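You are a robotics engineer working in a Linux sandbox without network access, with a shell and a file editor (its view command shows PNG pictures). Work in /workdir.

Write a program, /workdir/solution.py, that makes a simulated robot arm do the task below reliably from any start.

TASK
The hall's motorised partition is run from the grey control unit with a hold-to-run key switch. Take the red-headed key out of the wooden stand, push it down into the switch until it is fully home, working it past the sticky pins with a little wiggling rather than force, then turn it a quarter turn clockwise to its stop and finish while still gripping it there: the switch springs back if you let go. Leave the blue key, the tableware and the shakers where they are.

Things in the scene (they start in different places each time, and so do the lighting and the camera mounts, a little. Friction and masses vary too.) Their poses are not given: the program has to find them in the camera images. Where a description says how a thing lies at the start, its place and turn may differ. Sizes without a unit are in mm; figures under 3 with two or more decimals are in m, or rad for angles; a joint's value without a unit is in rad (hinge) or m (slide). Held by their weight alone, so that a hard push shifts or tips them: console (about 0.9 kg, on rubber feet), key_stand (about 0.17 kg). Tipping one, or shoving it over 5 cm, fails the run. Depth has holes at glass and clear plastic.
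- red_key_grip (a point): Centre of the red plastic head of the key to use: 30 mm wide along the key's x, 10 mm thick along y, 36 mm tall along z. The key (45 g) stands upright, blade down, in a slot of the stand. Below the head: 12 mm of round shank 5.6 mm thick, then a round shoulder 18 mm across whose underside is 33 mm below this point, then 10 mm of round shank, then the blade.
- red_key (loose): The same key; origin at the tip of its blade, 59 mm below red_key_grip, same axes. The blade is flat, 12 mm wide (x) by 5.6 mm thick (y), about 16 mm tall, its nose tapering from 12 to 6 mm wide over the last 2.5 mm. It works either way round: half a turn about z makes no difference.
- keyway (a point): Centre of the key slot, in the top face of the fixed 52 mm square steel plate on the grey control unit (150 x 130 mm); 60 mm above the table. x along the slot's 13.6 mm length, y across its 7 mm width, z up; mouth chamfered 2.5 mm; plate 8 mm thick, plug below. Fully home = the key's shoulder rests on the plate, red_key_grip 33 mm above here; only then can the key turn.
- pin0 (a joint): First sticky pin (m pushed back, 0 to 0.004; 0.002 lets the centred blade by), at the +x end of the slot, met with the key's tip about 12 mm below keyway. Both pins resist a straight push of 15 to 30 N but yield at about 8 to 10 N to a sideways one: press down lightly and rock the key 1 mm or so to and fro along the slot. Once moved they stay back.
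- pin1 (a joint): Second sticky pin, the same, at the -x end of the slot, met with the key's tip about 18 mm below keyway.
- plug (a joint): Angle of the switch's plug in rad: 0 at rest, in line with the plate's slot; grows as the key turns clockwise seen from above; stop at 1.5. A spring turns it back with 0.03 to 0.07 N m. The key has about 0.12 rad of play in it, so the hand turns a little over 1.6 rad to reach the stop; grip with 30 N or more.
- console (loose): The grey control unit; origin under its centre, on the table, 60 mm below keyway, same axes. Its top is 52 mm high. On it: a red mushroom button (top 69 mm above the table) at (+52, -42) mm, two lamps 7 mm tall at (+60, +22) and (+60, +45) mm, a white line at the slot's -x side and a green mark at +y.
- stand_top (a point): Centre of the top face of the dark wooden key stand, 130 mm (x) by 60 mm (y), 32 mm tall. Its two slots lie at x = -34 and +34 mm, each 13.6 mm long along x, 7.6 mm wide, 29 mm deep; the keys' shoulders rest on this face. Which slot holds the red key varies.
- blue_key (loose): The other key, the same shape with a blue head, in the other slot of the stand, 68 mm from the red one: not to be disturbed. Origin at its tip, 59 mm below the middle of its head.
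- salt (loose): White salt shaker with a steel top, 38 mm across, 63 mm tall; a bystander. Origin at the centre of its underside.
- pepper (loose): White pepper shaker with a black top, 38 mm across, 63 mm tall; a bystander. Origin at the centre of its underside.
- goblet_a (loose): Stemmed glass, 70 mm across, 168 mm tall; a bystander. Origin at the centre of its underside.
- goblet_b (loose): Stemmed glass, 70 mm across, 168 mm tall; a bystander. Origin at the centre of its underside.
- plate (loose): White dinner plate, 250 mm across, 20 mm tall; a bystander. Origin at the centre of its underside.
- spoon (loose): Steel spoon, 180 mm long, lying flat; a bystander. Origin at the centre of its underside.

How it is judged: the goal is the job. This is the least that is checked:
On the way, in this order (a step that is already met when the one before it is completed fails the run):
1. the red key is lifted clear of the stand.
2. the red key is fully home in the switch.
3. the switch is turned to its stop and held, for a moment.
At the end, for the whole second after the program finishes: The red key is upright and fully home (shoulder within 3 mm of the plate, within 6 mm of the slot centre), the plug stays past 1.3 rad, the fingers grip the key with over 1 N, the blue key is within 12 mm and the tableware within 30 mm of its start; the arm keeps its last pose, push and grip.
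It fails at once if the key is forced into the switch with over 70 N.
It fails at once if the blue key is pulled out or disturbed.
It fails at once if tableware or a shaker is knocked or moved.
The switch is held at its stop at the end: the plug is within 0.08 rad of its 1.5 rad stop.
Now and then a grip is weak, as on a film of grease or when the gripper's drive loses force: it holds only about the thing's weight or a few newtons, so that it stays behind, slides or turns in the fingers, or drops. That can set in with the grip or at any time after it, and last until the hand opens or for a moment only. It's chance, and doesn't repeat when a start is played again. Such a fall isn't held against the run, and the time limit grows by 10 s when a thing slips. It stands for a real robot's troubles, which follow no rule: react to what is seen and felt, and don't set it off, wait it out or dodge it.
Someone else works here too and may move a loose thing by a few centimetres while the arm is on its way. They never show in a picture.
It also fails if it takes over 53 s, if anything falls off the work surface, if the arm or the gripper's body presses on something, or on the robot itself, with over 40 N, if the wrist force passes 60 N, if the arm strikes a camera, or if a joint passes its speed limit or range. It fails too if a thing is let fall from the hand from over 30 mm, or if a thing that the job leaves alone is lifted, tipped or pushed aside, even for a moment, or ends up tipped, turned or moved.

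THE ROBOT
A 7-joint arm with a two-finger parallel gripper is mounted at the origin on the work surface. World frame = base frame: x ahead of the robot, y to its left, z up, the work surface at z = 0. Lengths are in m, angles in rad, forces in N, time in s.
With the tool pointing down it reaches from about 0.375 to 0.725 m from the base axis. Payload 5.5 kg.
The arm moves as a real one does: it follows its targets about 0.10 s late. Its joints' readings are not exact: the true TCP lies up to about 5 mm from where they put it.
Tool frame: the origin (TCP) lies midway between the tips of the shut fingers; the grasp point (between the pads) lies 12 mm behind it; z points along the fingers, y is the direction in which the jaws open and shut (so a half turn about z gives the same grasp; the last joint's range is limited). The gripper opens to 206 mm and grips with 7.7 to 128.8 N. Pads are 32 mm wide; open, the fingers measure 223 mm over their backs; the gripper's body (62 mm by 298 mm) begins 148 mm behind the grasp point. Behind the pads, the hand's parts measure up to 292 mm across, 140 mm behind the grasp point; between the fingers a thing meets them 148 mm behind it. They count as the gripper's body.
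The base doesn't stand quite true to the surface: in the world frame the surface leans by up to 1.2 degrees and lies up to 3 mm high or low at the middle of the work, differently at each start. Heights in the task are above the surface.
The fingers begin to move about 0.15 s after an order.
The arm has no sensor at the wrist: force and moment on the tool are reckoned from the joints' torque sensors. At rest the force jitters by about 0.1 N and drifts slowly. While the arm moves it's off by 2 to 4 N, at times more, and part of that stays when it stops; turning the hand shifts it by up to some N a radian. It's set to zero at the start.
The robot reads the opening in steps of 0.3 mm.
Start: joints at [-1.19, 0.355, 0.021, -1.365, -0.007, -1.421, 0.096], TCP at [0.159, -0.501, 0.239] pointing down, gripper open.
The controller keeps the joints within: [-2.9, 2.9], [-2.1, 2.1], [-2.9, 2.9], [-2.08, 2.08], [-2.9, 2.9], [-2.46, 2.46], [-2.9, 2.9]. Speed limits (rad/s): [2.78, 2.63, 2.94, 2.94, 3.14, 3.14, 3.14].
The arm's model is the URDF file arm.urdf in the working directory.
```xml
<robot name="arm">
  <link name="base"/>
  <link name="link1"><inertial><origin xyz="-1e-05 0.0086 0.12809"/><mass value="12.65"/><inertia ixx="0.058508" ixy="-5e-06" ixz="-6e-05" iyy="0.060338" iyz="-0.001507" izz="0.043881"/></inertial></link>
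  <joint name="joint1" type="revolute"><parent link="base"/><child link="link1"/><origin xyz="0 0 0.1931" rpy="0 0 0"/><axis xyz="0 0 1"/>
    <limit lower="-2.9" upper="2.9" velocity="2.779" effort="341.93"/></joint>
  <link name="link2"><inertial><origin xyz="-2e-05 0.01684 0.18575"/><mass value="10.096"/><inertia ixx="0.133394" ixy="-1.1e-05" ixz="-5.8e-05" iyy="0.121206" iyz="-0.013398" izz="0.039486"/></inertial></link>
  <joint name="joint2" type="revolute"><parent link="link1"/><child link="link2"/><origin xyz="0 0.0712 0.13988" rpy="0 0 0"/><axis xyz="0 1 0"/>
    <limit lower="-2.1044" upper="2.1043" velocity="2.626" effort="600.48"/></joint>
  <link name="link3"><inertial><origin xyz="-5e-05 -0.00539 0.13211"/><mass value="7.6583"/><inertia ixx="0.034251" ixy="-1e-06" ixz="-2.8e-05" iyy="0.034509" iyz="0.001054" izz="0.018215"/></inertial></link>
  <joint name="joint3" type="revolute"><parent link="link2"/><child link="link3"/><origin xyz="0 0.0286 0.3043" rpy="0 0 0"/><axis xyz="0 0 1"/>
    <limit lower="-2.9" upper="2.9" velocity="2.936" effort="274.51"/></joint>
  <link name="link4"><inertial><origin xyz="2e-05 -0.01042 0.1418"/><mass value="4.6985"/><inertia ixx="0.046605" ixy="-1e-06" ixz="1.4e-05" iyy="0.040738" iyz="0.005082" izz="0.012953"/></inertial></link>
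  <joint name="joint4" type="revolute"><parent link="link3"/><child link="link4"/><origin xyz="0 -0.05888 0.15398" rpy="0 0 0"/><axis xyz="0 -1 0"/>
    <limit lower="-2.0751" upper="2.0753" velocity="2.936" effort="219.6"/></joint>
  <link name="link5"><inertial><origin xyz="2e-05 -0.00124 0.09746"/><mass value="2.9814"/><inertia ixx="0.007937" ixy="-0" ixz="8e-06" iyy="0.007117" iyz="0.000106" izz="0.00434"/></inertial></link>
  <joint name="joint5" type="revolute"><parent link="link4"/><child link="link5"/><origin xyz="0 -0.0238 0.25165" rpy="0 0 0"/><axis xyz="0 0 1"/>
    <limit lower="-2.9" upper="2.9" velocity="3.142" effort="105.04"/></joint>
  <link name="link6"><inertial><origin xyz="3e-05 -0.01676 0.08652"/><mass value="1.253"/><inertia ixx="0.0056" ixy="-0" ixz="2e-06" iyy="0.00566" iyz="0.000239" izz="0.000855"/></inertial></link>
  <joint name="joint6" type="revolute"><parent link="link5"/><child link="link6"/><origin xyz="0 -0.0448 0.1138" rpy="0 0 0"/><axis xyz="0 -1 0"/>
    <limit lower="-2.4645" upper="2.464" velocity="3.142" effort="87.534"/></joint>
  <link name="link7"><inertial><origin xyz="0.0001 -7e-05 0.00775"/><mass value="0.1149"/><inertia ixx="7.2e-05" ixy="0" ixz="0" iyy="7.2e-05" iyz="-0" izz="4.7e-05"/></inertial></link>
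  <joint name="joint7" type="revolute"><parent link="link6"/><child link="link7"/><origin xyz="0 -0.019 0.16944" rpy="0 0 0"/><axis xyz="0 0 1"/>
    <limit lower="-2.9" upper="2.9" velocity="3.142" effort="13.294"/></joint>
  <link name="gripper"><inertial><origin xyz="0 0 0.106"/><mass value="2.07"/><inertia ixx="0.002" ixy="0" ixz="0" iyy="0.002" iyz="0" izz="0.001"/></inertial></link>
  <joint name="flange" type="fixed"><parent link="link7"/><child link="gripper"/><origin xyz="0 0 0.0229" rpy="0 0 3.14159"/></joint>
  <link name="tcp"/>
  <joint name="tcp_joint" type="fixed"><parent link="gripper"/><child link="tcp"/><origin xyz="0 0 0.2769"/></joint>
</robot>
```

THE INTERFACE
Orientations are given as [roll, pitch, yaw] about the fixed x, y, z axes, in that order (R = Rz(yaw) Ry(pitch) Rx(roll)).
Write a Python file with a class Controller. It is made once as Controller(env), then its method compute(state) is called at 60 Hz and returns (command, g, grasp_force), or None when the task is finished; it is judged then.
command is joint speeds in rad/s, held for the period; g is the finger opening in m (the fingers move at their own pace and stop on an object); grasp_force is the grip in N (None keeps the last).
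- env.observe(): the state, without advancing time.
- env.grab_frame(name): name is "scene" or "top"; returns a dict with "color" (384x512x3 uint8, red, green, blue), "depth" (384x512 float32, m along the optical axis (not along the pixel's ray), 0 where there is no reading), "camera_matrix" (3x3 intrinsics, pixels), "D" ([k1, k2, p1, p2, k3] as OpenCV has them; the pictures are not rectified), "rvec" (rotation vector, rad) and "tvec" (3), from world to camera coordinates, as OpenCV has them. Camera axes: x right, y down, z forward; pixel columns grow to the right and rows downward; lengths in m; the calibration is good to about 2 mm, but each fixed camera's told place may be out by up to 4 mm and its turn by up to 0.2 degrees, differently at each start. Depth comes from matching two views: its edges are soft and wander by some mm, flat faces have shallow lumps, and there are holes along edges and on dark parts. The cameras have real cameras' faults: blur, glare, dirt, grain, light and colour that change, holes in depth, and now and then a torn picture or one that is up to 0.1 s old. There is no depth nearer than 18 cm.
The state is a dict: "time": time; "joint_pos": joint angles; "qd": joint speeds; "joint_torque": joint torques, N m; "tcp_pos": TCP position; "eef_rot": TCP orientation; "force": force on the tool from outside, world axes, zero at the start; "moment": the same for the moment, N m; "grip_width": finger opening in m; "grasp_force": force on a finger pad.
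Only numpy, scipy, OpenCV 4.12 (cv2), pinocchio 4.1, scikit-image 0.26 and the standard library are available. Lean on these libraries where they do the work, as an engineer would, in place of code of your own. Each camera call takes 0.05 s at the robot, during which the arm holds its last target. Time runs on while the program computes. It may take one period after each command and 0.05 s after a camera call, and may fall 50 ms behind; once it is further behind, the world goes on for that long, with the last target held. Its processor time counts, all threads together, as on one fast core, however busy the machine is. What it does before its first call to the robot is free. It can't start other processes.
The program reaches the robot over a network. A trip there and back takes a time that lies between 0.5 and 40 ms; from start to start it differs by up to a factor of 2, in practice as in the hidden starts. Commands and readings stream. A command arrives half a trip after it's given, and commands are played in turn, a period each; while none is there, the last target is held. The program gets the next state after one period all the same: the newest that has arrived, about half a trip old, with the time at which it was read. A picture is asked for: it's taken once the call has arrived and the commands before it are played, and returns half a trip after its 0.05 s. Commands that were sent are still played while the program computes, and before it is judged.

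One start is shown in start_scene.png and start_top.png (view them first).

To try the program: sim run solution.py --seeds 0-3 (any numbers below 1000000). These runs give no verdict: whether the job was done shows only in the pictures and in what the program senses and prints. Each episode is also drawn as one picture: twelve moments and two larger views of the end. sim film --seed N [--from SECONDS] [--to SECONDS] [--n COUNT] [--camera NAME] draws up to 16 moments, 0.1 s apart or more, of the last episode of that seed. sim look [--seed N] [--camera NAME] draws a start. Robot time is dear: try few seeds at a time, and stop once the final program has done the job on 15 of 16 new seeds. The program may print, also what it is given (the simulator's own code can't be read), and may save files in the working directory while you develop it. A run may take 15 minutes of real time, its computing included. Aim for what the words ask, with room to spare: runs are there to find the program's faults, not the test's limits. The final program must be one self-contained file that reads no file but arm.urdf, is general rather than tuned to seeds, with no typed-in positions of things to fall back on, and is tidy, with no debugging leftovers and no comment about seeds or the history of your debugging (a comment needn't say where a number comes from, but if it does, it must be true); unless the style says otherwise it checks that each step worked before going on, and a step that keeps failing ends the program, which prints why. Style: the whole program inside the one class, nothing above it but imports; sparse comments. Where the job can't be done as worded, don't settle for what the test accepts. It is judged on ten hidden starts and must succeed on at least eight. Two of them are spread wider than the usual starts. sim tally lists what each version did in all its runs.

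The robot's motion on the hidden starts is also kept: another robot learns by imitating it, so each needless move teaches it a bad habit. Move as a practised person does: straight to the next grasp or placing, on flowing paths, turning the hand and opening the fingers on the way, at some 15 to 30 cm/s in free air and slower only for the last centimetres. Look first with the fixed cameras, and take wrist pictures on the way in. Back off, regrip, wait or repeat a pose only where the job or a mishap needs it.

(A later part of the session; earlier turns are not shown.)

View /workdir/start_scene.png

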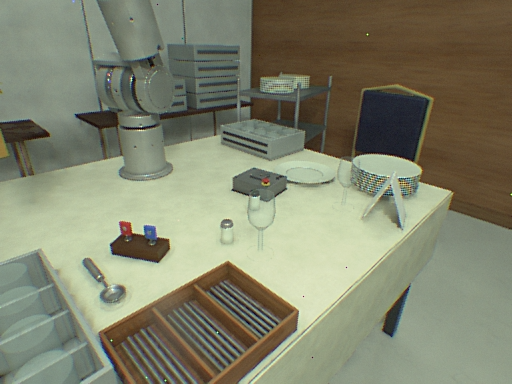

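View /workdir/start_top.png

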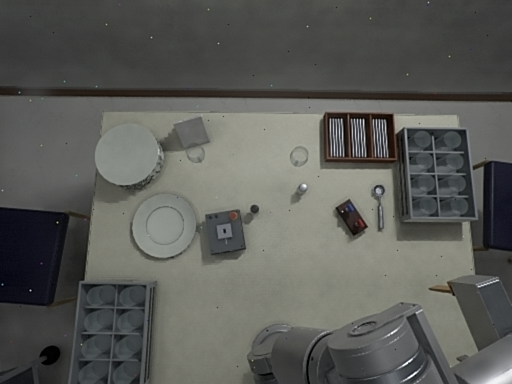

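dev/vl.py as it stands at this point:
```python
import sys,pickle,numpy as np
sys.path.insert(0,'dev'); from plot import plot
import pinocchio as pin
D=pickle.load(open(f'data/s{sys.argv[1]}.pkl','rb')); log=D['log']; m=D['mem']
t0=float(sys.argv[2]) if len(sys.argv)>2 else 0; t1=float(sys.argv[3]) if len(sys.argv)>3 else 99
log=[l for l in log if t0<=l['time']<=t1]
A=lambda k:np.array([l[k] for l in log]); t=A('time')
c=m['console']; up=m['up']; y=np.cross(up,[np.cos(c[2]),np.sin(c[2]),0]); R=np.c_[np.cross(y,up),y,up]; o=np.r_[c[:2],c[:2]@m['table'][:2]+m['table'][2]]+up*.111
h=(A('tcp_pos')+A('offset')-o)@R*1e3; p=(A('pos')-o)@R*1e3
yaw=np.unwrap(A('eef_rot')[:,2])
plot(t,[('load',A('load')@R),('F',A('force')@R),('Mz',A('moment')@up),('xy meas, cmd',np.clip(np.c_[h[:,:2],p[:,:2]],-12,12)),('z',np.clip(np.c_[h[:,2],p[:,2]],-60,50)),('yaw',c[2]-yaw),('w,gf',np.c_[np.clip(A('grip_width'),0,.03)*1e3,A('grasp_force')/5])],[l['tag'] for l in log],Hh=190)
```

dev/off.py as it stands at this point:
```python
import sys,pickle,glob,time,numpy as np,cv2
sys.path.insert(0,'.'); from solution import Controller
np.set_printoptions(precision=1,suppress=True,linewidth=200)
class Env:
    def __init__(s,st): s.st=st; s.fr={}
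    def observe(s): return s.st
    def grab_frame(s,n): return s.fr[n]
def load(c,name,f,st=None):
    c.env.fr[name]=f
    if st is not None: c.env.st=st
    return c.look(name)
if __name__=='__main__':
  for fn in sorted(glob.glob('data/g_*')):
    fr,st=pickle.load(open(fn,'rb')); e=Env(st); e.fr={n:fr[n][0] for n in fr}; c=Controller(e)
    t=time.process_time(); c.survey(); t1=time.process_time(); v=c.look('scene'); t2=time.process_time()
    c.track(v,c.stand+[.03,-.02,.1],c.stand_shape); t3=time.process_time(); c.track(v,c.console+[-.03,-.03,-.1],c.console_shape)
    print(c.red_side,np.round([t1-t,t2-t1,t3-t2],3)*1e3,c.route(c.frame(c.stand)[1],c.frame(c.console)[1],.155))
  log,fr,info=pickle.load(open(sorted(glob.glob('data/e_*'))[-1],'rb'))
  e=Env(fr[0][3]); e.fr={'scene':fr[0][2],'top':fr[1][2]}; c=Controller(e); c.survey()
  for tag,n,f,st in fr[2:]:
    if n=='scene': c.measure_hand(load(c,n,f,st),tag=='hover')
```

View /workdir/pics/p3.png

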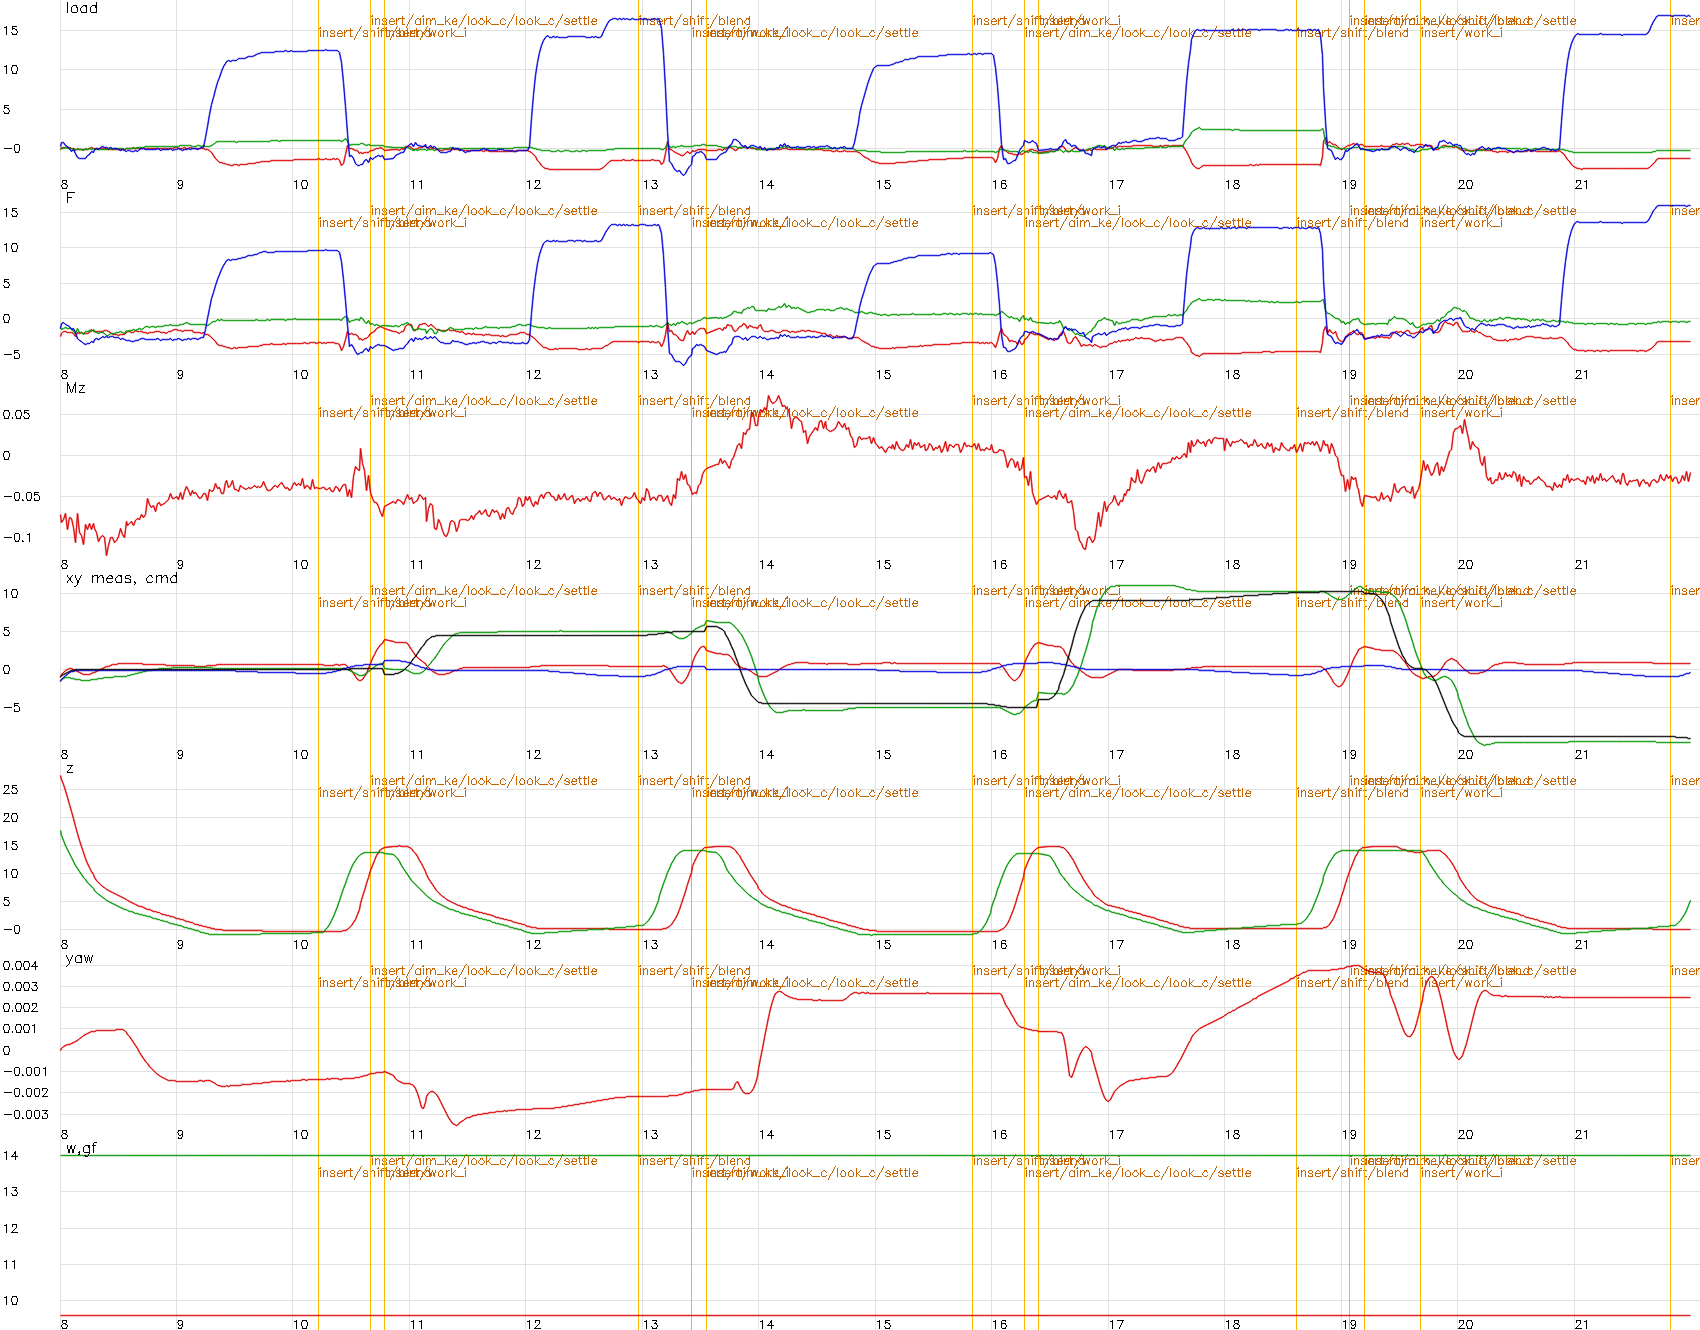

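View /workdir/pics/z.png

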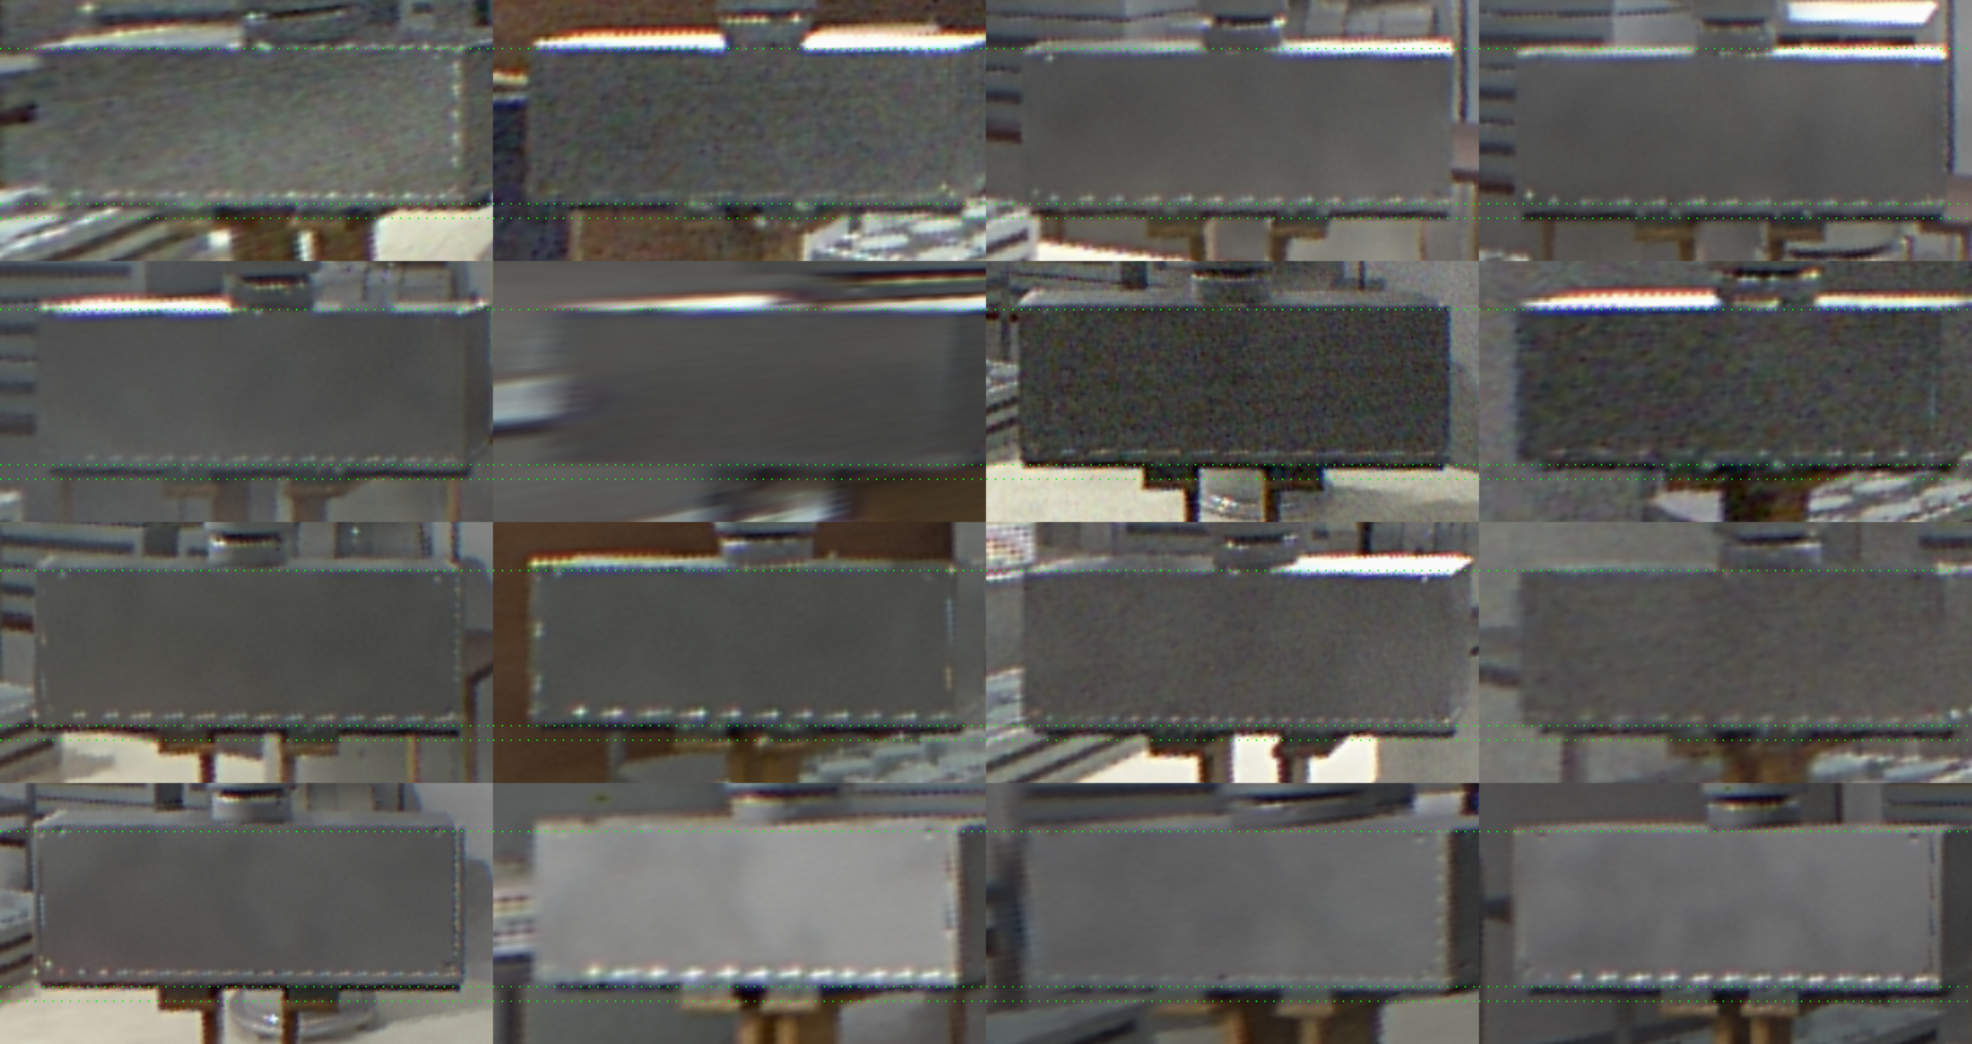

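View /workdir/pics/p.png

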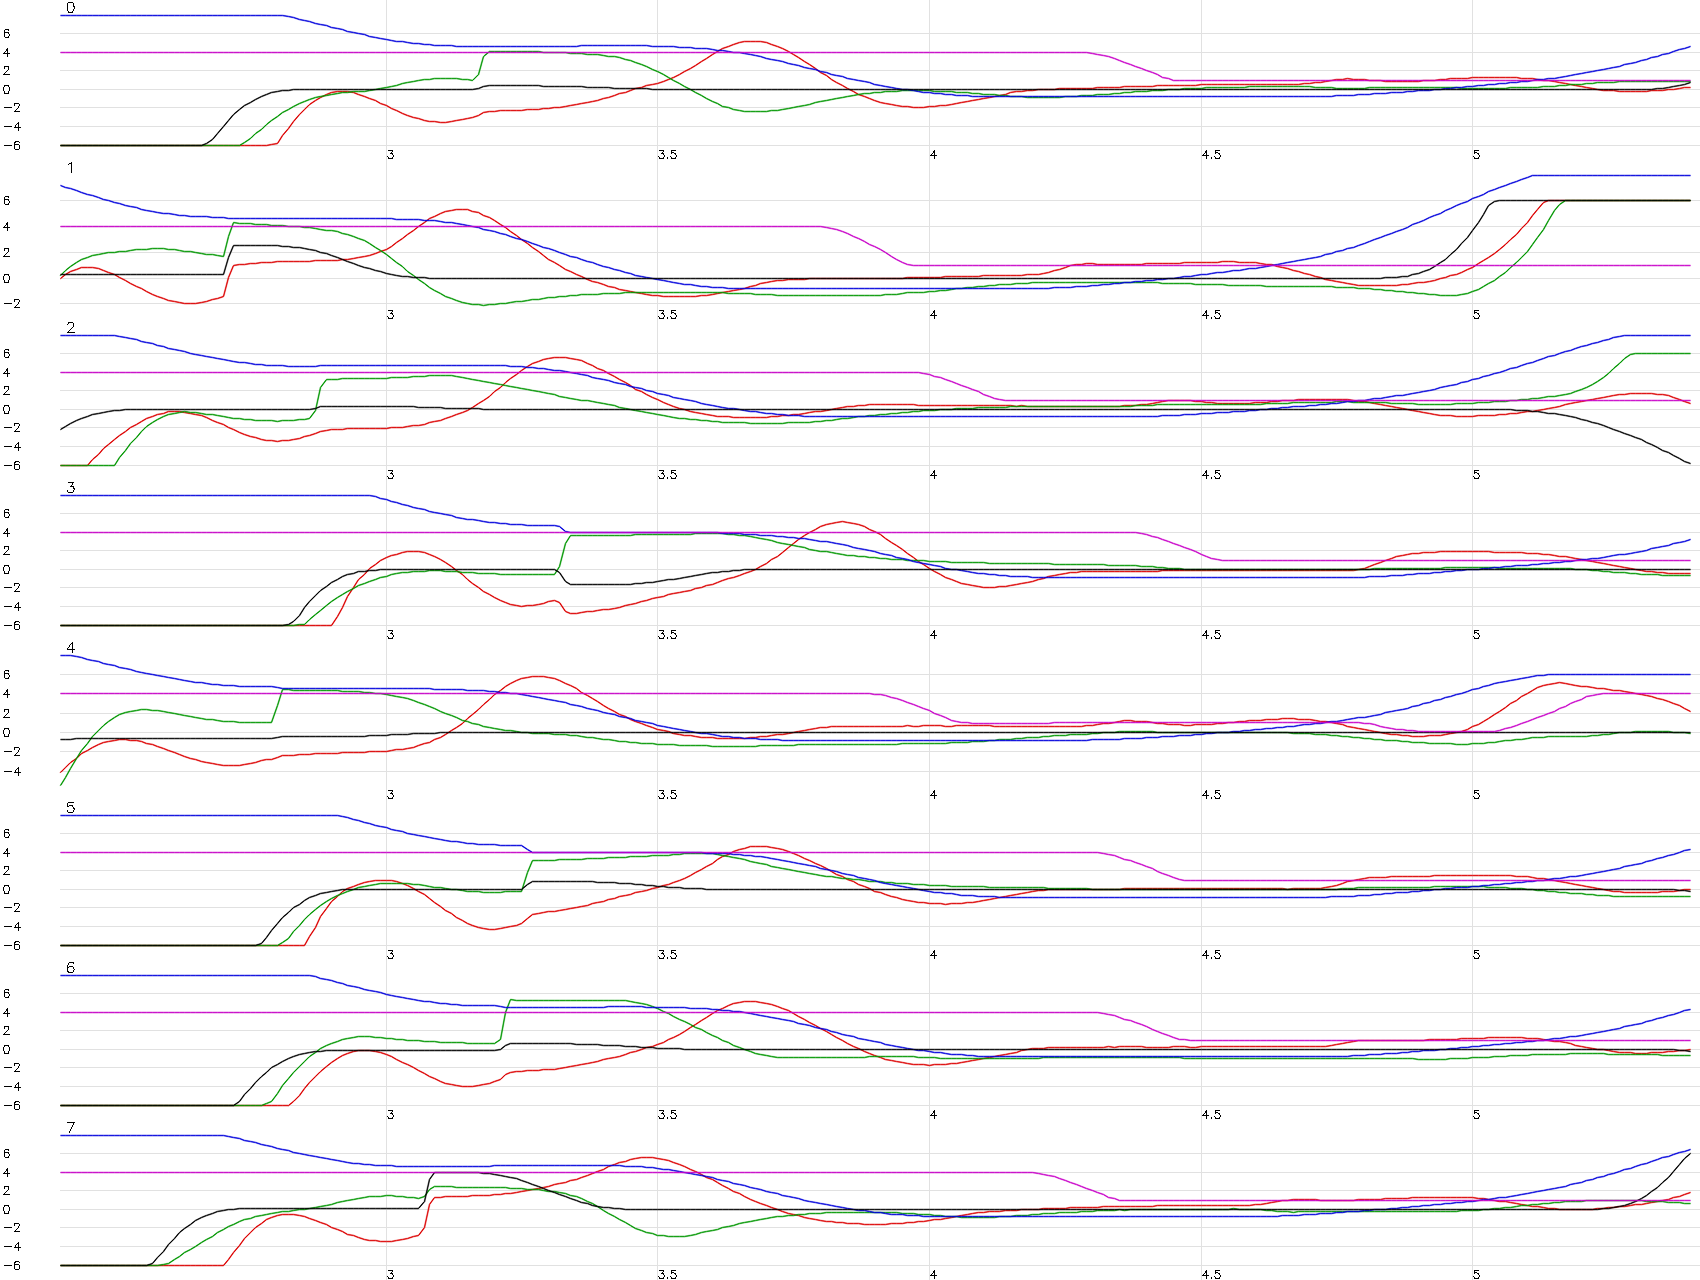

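```bash
cd /workdir; python dev/vl.py 3 21 36; cat > dev/v7.py <<'E'
import sys; sys.path.insert(0,'dev')
from off import *
D=pickle.load(open(f'data/s3.pkl','rb')); c=Controller(Env(D['views'][0]['state'])); c.__dict__.update(D['mem']); print(D['mem'])
V=D['views']; ims=[]
for w,s,k in((V[0],c.top_shift,1),(V[1],0,1),(V[5],0,1)):
    uv=c.project(w,c.keyway()-s); o=(uv-[22,28]).astype(int)
    im=cv2.resize(w['color'][o[1]:o[1]+50,o[0]:o[0]+44,::-1],None,fx=14,fy=14,interpolation=cv2.INTER_CUBIC); im=cv2.convertScaleAbs(im,alpha=1.6)
    for q in c.project(w,c.place(c.console,np.vstack([c.box(.052,.052,.052,.06),[0,0,.06],c.console_shape]))-s): cv2.circle(im,tuple(((q-o+.5)*14).astype(int)),3,(0,255,0))
    ims.append(im)
cv2.imwrite('pics/z.png',np.hstack(ims))
E
python dev/v7.py
```

View /workdir/pics/z.png

View /workdir/pics/p.png

```text
{'table': array([ 0.,  0., -0.]), 'up': array([-0., -0.,  1.]), 'console': array([0.4, 0.1, 0.1]), 'stand': array([ 0.6, -0.2, -0.4]), 'red_side': array(1., dtype=float32), 'offset': array([-0.,  0., -0.]), 'top_shift': array([-0.,  0., -0.])}
```

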